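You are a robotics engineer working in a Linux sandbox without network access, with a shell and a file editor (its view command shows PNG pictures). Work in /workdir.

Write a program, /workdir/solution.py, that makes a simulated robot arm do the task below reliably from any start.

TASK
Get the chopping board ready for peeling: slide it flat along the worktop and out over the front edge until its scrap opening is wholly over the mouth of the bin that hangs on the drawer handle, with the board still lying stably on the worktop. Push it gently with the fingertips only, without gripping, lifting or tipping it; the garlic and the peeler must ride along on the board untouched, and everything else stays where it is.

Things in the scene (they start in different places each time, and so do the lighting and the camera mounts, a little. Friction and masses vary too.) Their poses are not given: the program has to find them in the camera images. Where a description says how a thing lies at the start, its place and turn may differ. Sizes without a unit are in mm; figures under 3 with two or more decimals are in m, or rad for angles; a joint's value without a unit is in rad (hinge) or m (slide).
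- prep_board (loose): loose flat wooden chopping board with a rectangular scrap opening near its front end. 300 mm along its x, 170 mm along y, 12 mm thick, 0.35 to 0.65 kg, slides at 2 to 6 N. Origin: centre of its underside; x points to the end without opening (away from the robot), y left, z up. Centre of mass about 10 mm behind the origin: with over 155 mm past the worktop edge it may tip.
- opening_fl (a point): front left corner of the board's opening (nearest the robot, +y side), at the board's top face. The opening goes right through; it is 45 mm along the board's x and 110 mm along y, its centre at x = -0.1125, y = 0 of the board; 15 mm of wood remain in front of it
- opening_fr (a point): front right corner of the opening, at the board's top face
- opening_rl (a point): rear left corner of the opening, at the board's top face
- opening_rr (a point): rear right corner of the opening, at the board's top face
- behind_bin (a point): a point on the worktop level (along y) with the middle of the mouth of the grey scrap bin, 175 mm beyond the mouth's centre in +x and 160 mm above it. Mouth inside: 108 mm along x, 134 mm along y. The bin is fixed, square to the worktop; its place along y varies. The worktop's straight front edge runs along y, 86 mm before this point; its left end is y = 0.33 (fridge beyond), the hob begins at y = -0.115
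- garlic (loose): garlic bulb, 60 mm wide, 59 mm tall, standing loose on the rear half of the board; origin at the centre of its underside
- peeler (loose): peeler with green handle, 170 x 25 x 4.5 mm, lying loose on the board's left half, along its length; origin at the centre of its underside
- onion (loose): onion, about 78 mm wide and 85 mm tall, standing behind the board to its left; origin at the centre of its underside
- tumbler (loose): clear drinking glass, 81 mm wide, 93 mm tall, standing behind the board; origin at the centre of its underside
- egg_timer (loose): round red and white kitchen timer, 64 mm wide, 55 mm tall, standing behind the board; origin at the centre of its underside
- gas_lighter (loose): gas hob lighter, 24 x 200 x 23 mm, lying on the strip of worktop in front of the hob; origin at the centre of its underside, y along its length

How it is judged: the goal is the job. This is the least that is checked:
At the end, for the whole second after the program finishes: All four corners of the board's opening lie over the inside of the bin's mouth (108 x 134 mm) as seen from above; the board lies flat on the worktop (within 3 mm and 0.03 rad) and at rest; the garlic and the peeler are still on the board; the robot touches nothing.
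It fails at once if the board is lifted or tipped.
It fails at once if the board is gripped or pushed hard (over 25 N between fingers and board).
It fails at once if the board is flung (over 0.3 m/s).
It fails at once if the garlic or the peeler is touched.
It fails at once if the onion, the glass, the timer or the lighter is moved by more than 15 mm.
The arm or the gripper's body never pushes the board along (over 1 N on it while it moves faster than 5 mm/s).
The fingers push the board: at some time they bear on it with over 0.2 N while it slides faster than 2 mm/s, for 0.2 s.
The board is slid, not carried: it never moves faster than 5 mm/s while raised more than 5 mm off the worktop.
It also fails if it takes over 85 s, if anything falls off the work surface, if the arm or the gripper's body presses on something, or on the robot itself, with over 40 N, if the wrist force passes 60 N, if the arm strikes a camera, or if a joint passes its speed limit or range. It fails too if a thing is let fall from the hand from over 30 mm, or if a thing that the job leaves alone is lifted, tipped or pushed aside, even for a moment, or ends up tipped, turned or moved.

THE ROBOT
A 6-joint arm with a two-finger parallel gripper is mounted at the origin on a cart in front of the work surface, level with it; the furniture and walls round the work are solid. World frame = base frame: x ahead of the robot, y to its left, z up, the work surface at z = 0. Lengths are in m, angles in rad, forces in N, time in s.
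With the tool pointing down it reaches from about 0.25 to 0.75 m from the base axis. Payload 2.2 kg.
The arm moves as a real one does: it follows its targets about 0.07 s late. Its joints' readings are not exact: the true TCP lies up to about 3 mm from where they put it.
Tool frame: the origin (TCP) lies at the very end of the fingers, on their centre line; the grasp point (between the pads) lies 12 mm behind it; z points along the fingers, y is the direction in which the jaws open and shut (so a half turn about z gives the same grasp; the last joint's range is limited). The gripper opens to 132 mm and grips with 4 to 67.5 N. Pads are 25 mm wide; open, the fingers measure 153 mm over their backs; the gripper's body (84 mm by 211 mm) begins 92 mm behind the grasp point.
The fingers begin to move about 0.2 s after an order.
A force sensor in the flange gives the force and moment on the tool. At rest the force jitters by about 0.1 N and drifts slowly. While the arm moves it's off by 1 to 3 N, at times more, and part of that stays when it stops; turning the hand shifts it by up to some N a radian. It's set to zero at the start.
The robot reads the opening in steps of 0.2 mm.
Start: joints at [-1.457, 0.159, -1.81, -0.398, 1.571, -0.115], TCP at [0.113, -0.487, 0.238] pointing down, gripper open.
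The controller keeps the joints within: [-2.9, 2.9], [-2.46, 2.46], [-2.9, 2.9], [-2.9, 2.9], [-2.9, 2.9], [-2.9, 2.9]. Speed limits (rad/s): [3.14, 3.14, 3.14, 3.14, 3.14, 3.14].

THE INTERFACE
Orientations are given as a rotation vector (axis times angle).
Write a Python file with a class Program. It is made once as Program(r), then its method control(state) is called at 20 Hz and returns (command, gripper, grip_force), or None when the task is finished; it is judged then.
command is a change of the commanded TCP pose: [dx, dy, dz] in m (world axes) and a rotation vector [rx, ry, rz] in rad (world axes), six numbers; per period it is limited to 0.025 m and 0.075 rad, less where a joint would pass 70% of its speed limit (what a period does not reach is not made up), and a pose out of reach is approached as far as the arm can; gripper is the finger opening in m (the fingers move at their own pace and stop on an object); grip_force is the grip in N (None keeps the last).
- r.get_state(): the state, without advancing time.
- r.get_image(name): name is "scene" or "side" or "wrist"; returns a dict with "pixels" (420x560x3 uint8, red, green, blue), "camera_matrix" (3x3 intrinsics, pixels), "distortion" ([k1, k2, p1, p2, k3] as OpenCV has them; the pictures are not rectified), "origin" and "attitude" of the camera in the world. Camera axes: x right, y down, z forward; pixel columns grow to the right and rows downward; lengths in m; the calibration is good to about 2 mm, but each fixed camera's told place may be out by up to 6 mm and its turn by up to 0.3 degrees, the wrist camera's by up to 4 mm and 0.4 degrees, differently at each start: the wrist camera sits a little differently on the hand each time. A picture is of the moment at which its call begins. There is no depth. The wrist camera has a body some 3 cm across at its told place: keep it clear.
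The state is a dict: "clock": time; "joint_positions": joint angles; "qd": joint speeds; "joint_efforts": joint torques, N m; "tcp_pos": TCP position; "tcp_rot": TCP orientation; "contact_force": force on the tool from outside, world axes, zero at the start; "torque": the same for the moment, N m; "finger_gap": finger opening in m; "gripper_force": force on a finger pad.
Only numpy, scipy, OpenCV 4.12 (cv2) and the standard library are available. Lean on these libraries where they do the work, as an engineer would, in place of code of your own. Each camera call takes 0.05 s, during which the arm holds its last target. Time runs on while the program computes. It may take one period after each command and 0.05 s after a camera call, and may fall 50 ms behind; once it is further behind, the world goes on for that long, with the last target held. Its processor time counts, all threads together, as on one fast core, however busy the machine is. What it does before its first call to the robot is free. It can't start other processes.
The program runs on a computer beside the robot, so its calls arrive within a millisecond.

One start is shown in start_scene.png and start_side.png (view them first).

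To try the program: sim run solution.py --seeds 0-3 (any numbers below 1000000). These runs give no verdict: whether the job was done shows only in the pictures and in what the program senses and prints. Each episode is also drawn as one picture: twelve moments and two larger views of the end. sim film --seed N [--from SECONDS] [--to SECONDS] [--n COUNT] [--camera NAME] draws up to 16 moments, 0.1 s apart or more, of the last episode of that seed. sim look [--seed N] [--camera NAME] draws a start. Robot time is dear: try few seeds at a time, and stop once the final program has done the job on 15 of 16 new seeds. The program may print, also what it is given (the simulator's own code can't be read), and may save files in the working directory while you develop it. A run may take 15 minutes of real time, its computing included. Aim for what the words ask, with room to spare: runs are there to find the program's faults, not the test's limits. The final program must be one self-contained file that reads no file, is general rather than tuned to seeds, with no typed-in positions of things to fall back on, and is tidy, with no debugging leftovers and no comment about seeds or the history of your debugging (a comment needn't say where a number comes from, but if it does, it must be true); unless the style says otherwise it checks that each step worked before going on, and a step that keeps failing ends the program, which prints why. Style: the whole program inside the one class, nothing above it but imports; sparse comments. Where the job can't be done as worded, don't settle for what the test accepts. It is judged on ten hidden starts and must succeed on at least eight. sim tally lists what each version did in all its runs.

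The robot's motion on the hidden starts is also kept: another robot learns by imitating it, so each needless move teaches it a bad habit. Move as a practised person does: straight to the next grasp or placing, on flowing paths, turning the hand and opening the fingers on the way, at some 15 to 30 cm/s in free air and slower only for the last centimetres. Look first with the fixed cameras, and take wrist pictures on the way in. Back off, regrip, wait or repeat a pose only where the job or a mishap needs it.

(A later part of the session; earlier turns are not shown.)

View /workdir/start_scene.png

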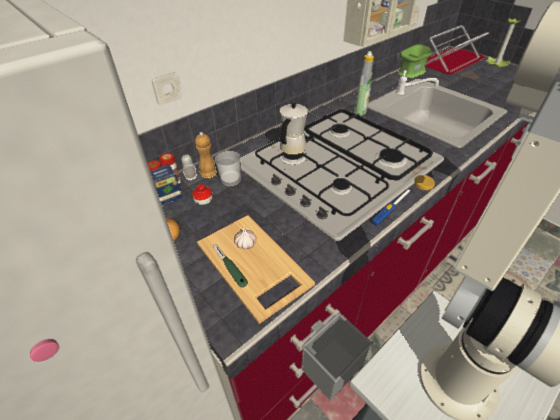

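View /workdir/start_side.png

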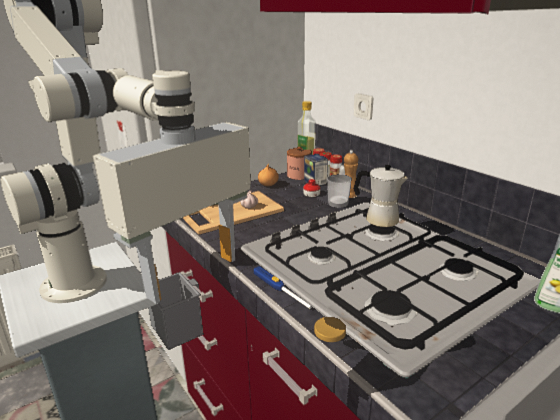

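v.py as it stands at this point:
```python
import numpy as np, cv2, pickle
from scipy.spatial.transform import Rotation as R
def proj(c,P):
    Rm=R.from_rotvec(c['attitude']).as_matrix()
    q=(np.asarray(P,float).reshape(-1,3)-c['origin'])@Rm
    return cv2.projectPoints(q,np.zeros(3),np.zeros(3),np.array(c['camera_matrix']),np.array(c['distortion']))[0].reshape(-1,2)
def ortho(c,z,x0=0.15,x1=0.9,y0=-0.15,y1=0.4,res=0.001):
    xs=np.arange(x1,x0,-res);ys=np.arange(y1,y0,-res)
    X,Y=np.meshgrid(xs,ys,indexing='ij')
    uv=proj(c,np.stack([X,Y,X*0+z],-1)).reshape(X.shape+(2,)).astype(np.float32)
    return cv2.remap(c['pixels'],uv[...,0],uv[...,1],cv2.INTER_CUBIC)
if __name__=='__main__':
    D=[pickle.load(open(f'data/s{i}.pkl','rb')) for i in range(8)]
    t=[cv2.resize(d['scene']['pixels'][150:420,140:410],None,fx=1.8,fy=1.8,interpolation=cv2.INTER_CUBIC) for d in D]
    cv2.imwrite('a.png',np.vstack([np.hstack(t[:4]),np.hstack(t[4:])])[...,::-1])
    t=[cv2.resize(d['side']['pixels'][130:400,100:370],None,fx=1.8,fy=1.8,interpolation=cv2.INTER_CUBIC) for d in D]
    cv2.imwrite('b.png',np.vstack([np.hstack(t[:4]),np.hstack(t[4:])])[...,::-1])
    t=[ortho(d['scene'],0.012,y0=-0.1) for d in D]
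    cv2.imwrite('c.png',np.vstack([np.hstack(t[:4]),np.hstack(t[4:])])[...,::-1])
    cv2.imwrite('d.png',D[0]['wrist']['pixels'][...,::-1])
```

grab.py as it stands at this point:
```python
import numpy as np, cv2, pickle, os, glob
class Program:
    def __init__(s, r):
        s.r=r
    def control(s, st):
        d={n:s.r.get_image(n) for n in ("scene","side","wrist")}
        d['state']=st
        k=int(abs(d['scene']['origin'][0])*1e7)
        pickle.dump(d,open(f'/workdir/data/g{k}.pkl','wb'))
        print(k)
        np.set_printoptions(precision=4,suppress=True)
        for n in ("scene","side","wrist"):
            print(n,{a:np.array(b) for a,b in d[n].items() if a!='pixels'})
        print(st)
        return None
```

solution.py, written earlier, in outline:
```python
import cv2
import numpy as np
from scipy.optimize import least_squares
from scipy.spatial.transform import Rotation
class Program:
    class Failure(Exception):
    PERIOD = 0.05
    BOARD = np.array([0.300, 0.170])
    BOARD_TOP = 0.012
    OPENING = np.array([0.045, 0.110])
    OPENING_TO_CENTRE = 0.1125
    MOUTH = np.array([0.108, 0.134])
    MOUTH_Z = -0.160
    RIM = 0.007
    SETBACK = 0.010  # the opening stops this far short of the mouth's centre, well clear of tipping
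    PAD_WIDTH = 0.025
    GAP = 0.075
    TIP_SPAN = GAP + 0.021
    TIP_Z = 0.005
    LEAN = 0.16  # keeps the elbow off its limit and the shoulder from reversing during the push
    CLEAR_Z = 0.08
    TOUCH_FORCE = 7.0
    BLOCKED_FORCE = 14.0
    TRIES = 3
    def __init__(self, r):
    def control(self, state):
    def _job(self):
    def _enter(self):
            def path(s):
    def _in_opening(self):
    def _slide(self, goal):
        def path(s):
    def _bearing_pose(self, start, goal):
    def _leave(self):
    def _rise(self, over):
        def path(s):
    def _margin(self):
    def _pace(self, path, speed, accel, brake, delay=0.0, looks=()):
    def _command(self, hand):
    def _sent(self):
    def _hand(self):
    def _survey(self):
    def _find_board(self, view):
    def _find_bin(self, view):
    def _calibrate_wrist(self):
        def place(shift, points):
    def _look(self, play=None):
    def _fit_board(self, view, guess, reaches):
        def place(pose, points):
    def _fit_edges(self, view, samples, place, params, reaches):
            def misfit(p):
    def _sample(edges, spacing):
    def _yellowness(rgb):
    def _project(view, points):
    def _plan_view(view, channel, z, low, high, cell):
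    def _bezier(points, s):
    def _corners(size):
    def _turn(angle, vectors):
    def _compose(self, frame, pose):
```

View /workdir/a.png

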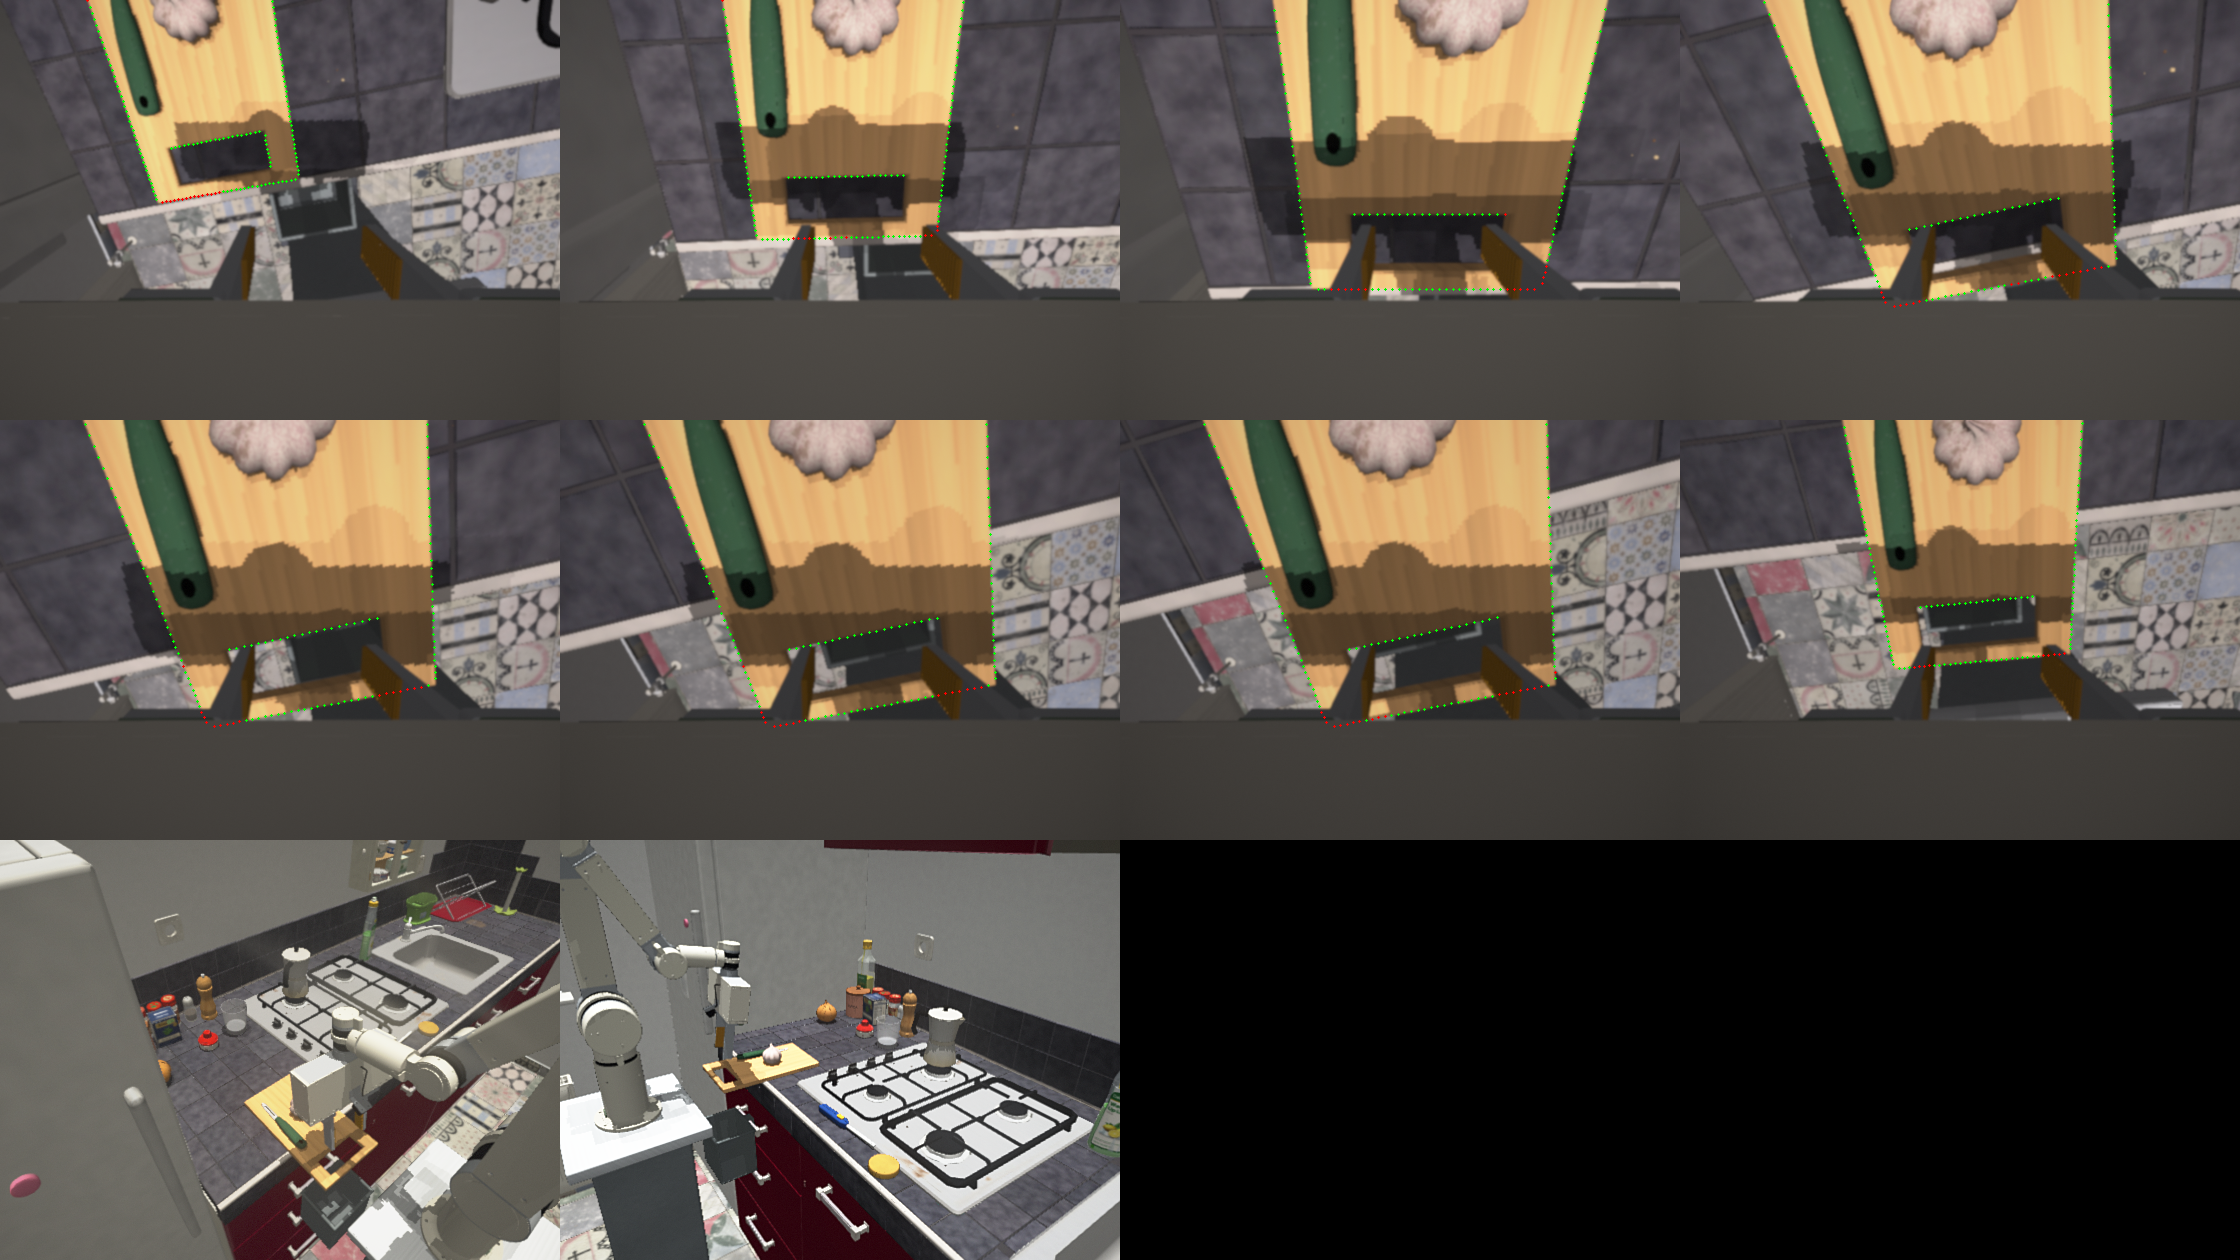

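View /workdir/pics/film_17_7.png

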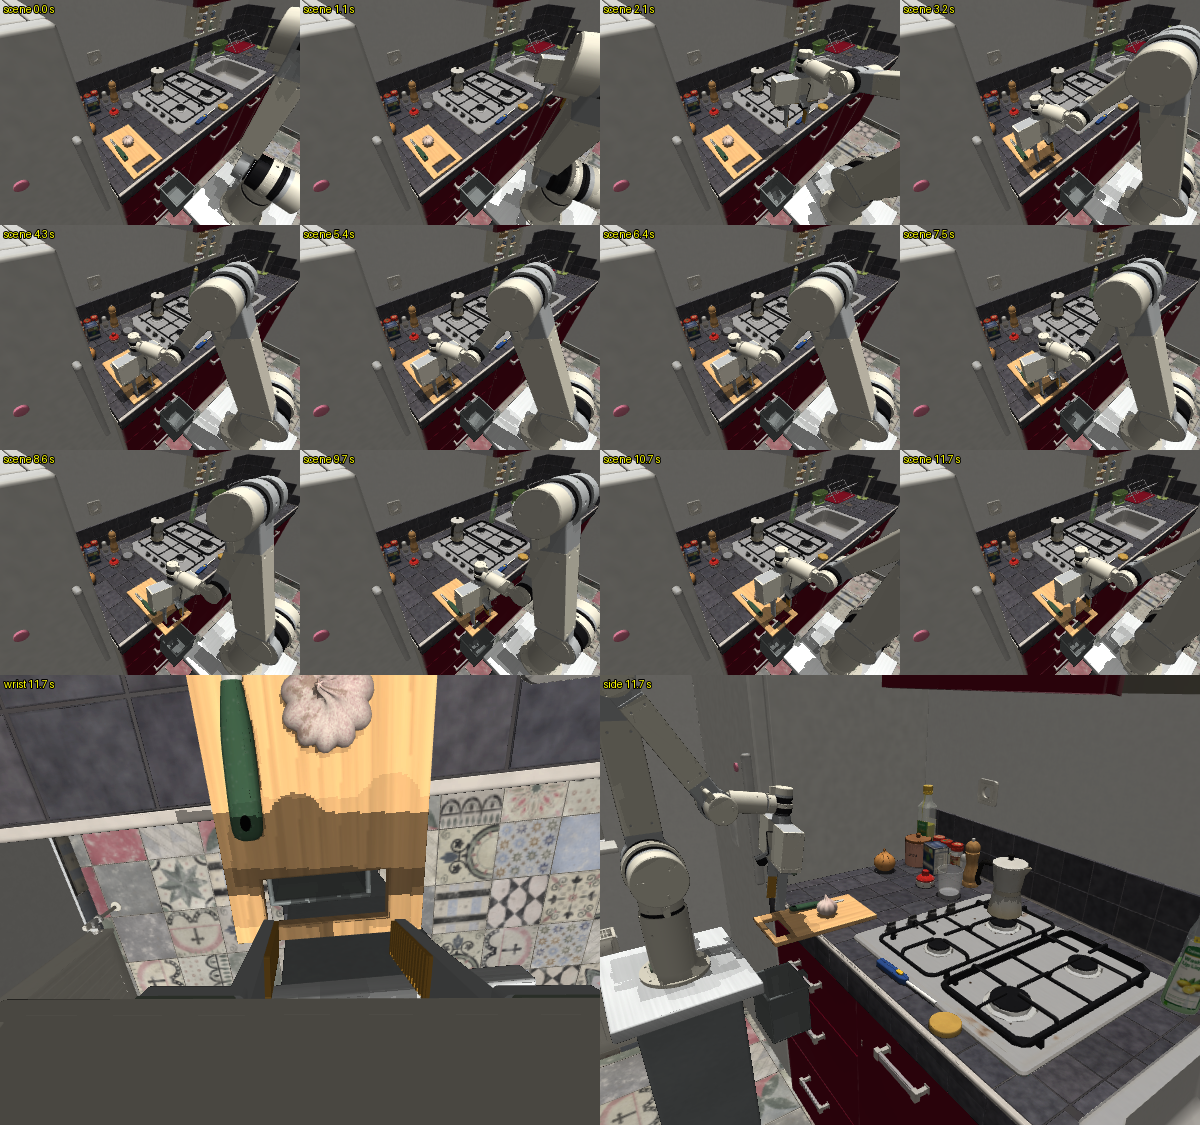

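```bash
cd /workdir; sim look --seed 100 --camera scene; for i in $(seq 101 139); do sim look --seed $i --camera scene >/dev/null; done; ls pics | head -60
```

```bash
cd /workdir; cat > ev.py <<'E'
from v import *
import sys
from solution import Program
np.set_printoptions(precision=1,suppress=True,linewidth=200)
t=[]
for k in sys.argv[1:]:
    d=pickle.load(open(f'data/r{k}.pkl','rb'));p=Program(None)
    v0=d['imgs'][0][2];n=p._find_bin(v0);b0=d['fits'][0][2]
    b=p._fit_board(d['imgs'][-2][2],np.r_[n+[.01,0],0],(6,3))
    def wv(i):
        _,st,v=d['imgs'][i];v=dict(v);v['origin']=v['origin']+R.from_rotvec(st['tcp_rot']).apply(d['shift']);return v
    nw=p._find_bin(wv(2))
    Z=np.array([s['tcp_pos'][2] for s,_ in d['log']]);C=np.array([c for _,c in d['log']]);F=np.array([s['contact_force'] for s,_ in d['log']])
    low=np.where(np.abs(C[:,3]-C[:,3].min())<1e-5)[0]
    print(k,'move',(b0[:2]-n)*1e3,round(b0[2],2),'| scene end-bin',None if b is None else ((b[:2]-n)*1e3,round(float(b[2]),3)),'| wrist bin-mouth',None if nw is None else (nw-d['mouth'])*1e3,
      '| z',np.array([Z[low[8:]].min(),Z[low[8:]].max()])*1e3,'F',np.linalg.norm(F[low,:2]-F[low[0],:2],axis=1).max().round(1),'dz',np.ptp([f[2][3] for f in d['fits'][4:-1]]).round(4),'q3',min(s['joint_positions'][2] for s,_ in d['log']).round(2),'fit',min(f[3].sum() for f in d['fits'][2:]))
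    for i in (2,-3):
        v=wv(i);im=cv2.resize(v['pixels'][100:310,170:450],None,fx=1.7,fy=1.7,interpolation=cv2.INTER_CUBIC)
        c=p._corners(p.MOUTH)+d['mouth']
        for u in proj(v,np.c_[np.vstack([c+s*(np.roll(c,1,0)-c) for s in np.arange(0,1,.1)]),[-.16]*40]):
            cv2.circle(im,tuple(((u-[170,100]+.5)*1.7-.5).round().astype(int)),1,(0,255,255),-1)
        t.append(im)
while len(t)%4:t.append(t[0]*0)
cv2.imwrite('b.png',np.vstack([np.hstack(t[i:i+4]) for i in range(0,len(t),4)])[...,::-1])
E
python3 ev.py 503727 458993 567228 250662
```

View /workdir/b.png

```text
picture: /workdir/pics/look_1.png
film_17_4.png
film_17_5.png
film_17_6.png
film_17_7.png
film_9_3.png
look_1.png
look_10.png
look_11.png
look_12.png
look_13.png
look_14.png
look_15.png
look_16.png
look_17.png
look_18.png
look_19.png
look_2.png
look_20.png
look_21.png
look_22.png
look_23.png
look_24.png
look_25.png
look_26.png
look_27.png
look_28.png
look_29.png
look_3.png
look_30.png
look_31.png
look_32.png
look_33.png
look_34.png
look_35.png
look_36.png
look_37.png
look_38.png
look_39.png
look_4.png
look_40.png
look_5.png
look_6.png
look_7.png
look_8.png
look_9.png
```

```text
Traceback (most recent call last):
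  File "/workdir/ev.py", line 16, in <module>
    '| z',np.array([Z[low[8:]].min(),Z[low[8:]].max()])*1e3,'F',np.linalg.norm(F[low,:2]-F[low[0],:2],axis=1).max().round(1),'dz',np.ptp([f[2][3] for f in d['fits'][4:-1]]).round(4),'q3',min(s['joint_positions'][2] for s,_ in d['log']).round(2),'fit',min(f[3].sum() for f in d['fits'][2:]))
                    ~~~~~~~~~~~~~~^^
ValueError: zero-size array to reduction operation minimum which has no identity
```

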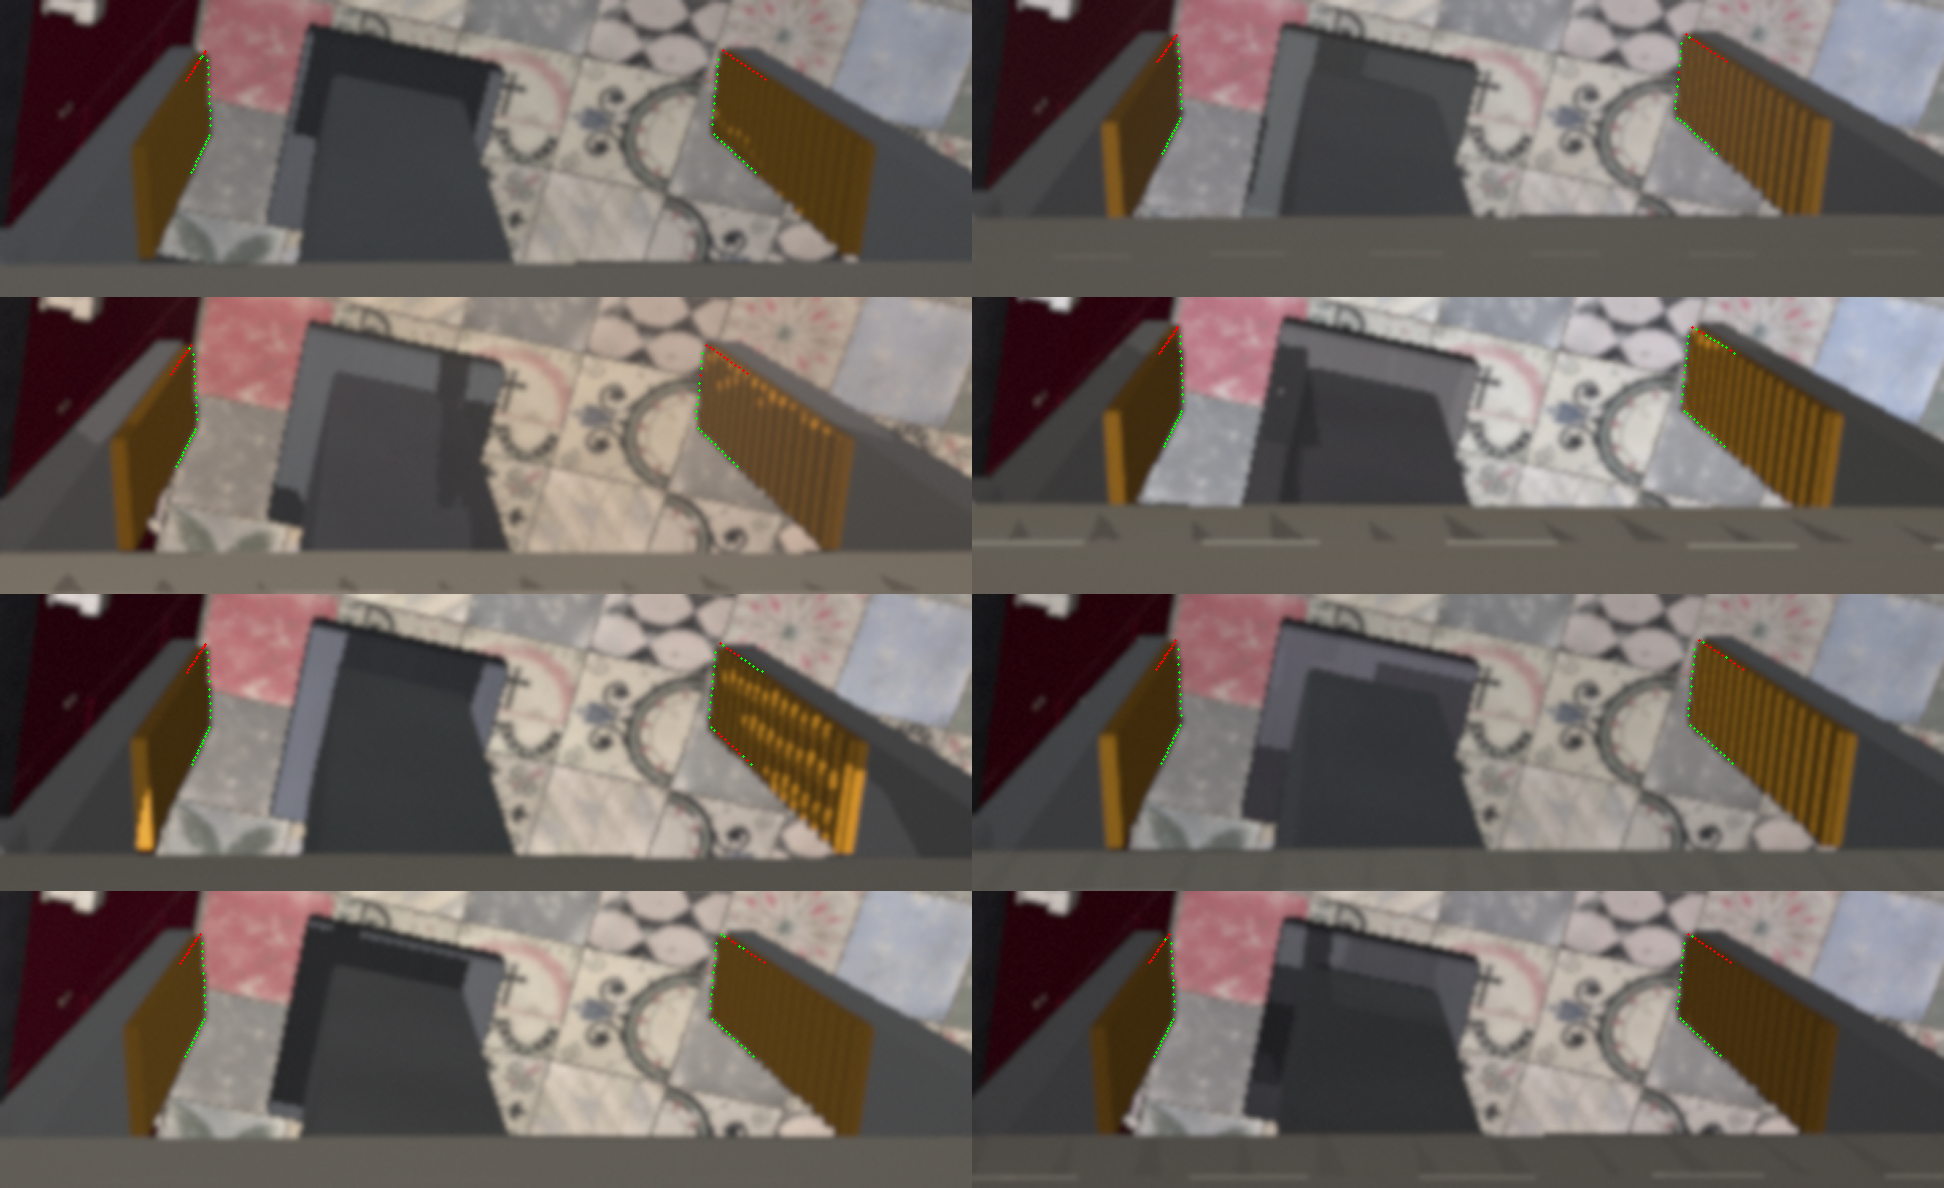

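```bash
cd /workdir; sed -i 's/low=np.where(np.abs(C\[:,3\]-C\[:,3\].min())<1e-5)\[0\]/u,cn=np.unique(C[:,3].round(6),return_counts=True);low=np.where(C[:,3].round(6)==u[cn.argmax()])[0]/' ev.py; python3 ev.py 503727 458993 567228 250662
python3 - <<'E'
import cv2,numpy as np
t=[cv2.imread(f'/workdir/pics/look_{i}.png') for i in range(1,41)];print(t[0].shape)
t=[x[170:410,150:400] for x in t]
cv2.imwrite('/workdir/c.png',np.vstack([np.hstack(t[i:i+8]) for i in range(0,40,8)]))
E
```

View /workdir/b.png

View /workdir/c.png

```text
503727 move [152.4  29.5] -0.15 | scene end-bin (array([10. , -0.8]), -0.01) | wrist bin-mouth None | z [3.  9.2] F 4.1 dz 0.0005 q3 -2.77 fit 104
458993 move [186.9   7.9] -0.21 | scene end-bin (array([10.1, -1.4]), -0.003) | wrist bin-mouth [-0.1 -2.2] | z [3.  8.9] F 3.7 dz 0.0008 q3 -2.75 fit 103
567228 move [197.8 -66.4] -0.04 | scene end-bin (array([ 9. , -0.2]), -0.012) | wrist bin-mouth None | z [3.  8.7] F 4.2 dz 0.0005 q3 -2.71 fit 105
250662 move [140.7 105.9] -0.02 | scene end-bin (array([10.2,  1.1]), -0.011) | wrist bin-mouth [-3.1 -2.4] | z [3.  8.6] F 3.2 dz 0.0005 q3 -2.76 fit 107
(420, 560, 3)
```

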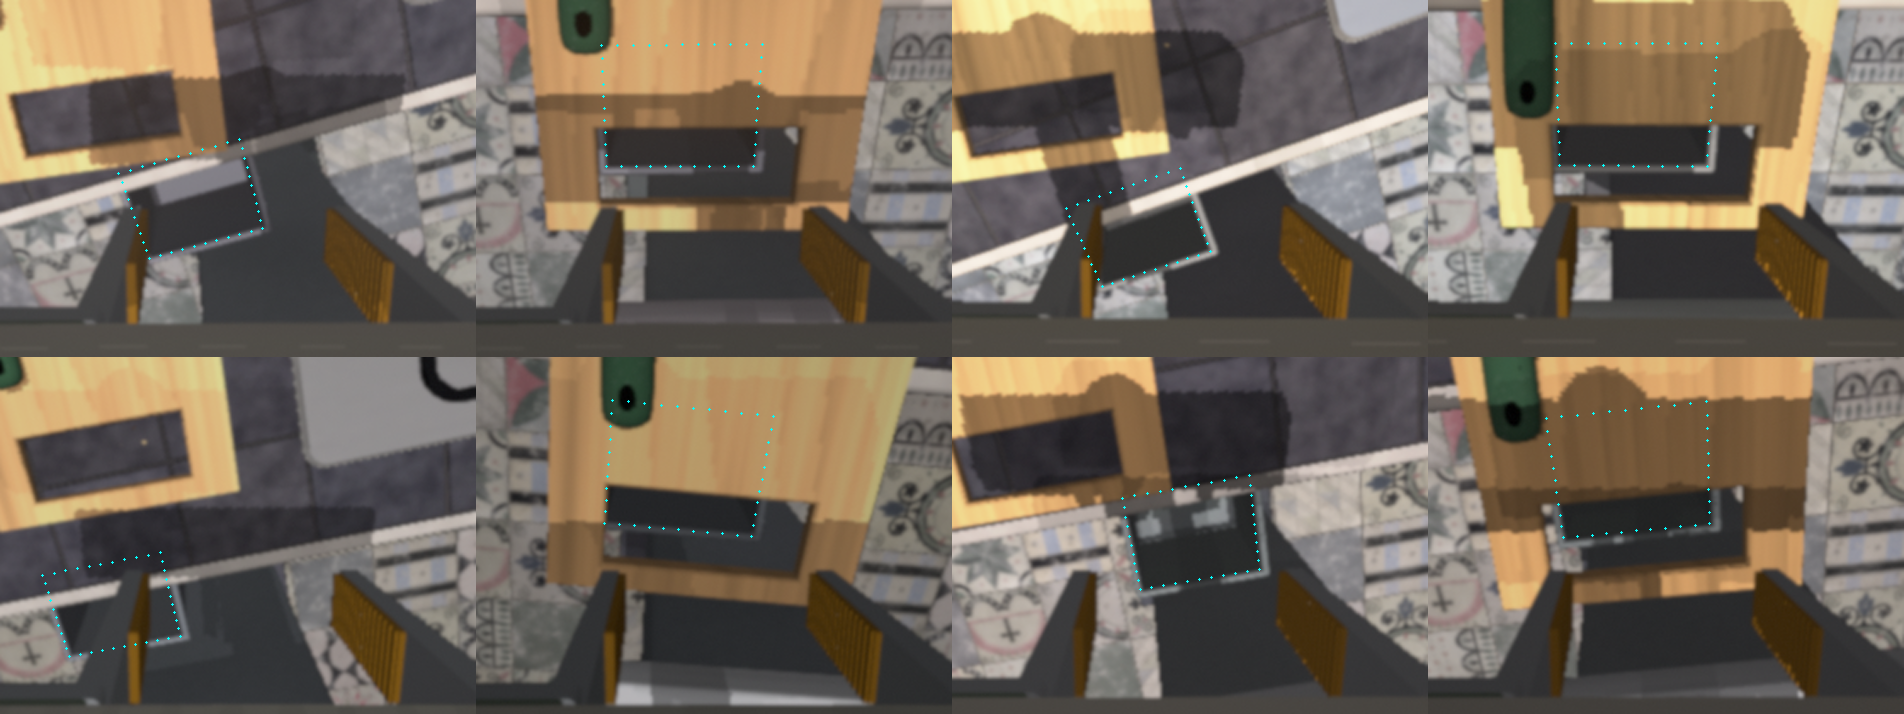

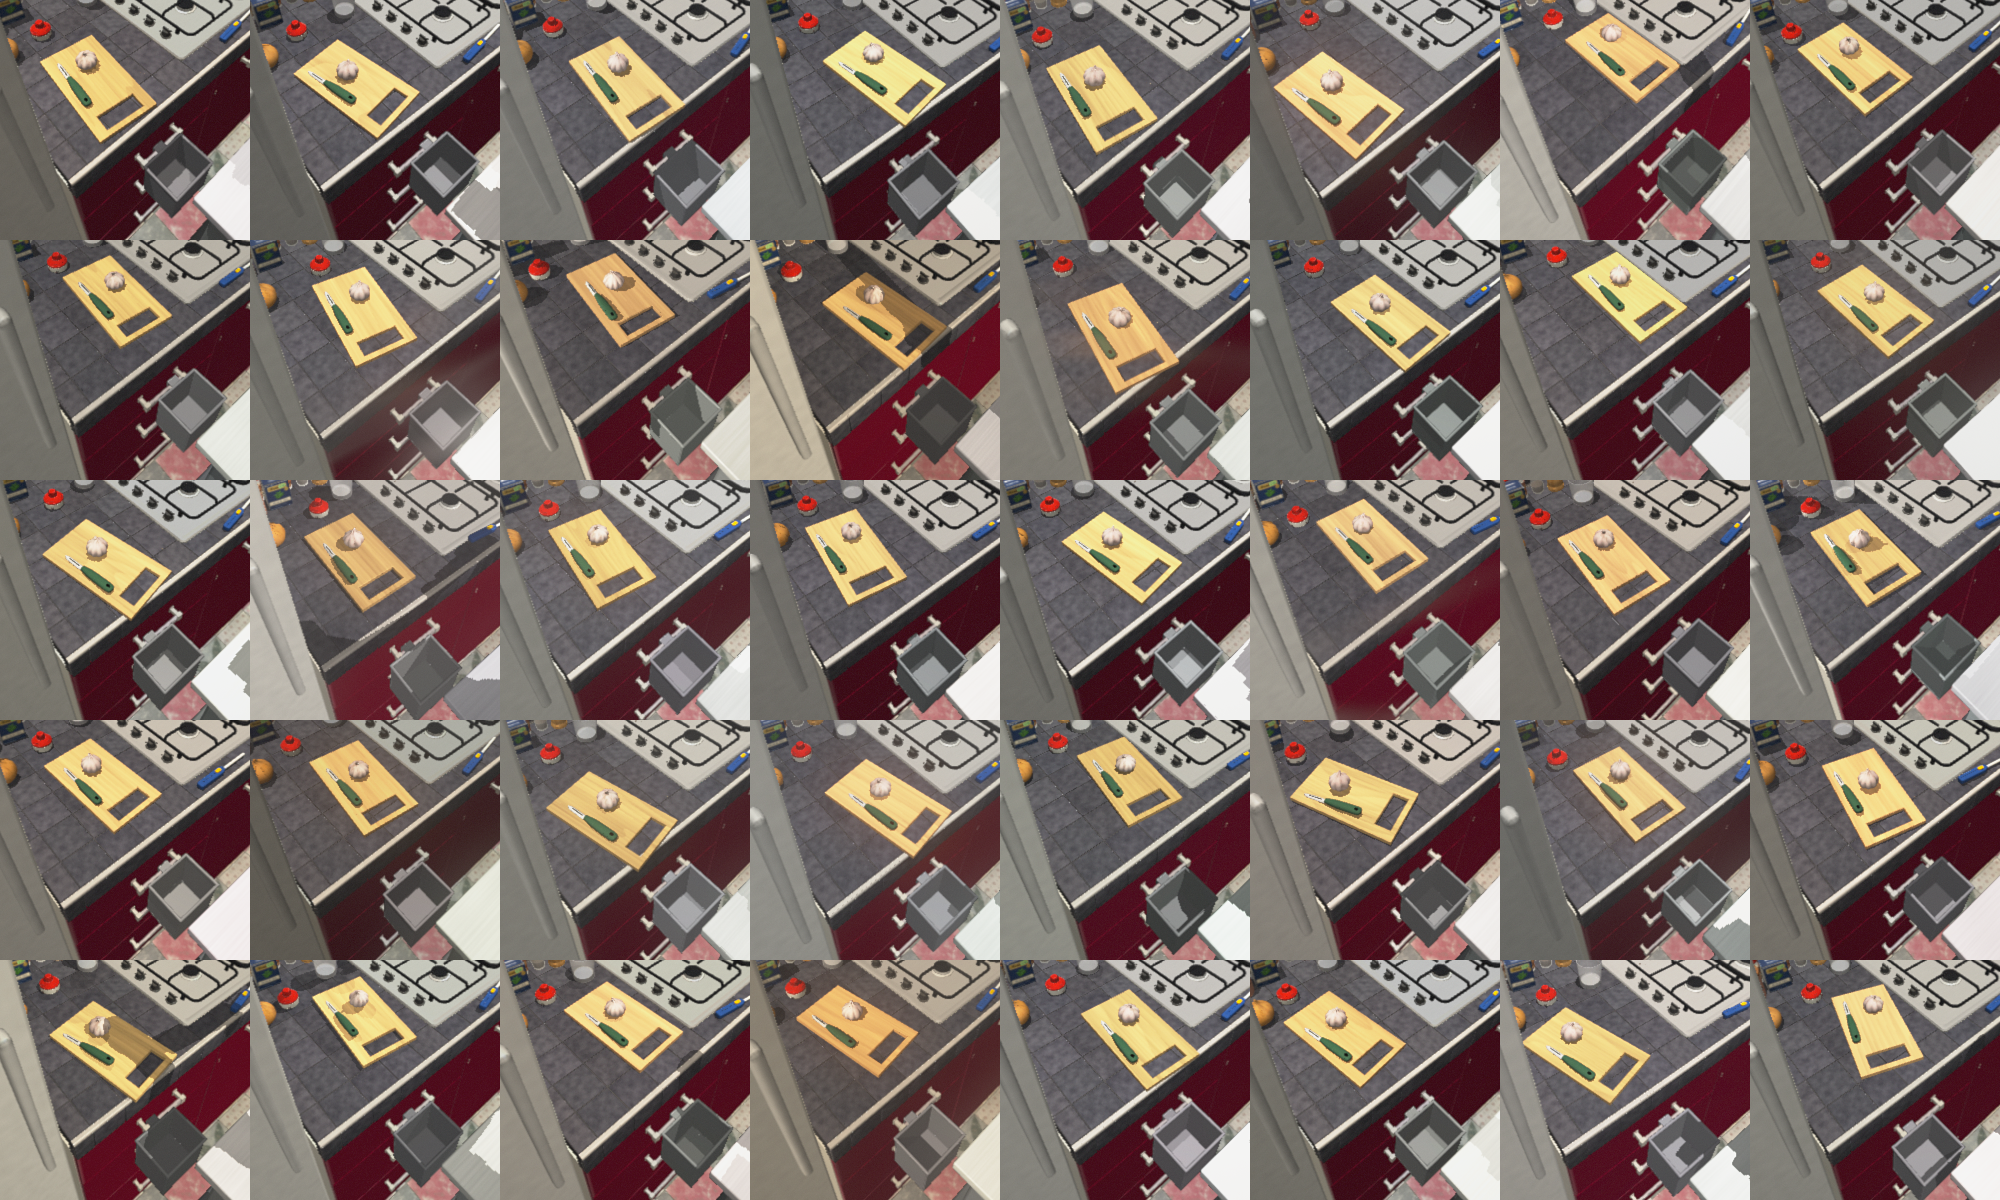

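```bash
cd /workdir; for s in 106 110 111 117 128 129 132 139; do k=$(sim run grab.py --seeds $s | grep -A1 printed | tail -1 | tr -d ' '); mv data/g$k.pkl data/s$s.pkl; done
cat > v3.py <<'E'
from v import *
from solution import Program
D=[pickle.load(open(f'data/s{i}.pkl','rb')) for i in (106,110,111,117,128,129,132,139)]
t=[np.clip(ortho(d['scene'],-0.16,0.13,0.37,-0.08,0.2,0.0006)*1.8,0,255).astype(np.uint8) for d in D]
cv2.imwrite('a.png',np.vstack([np.hstack(t[:4]),np.hstack(t[4:])])[...,::-1])
for d in D: print(Program(None)._find_bin(d['scene']),Program(None)._find_board(d['scene']))
E
python3 v3.py
```

View /workdir/a.png

```text
[0.2575 0.0245] [ 0.45791775 -0.00305529  0.006446  ]
[0.2635 0.0725] [ 0.45397573  0.05203084 -0.12253685]
[0.3765 0.0605] [0.38089982 0.03257871 0.06430505]
[0.2455 0.0905] [ 0.43309916  0.09559202 -0.01416342]
[0.2525 0.0795] [ 0.44899649  0.0292766  -0.12399398]
[0.2645 0.0645] [0.43751346 0.05992478 0.36325087]
[0.2535 0.0995] [0.38309568 0.08325086 0.16217601]
[0.2565 0.1035] [ 0.4517081   0.07769962 -0.32436327]
```

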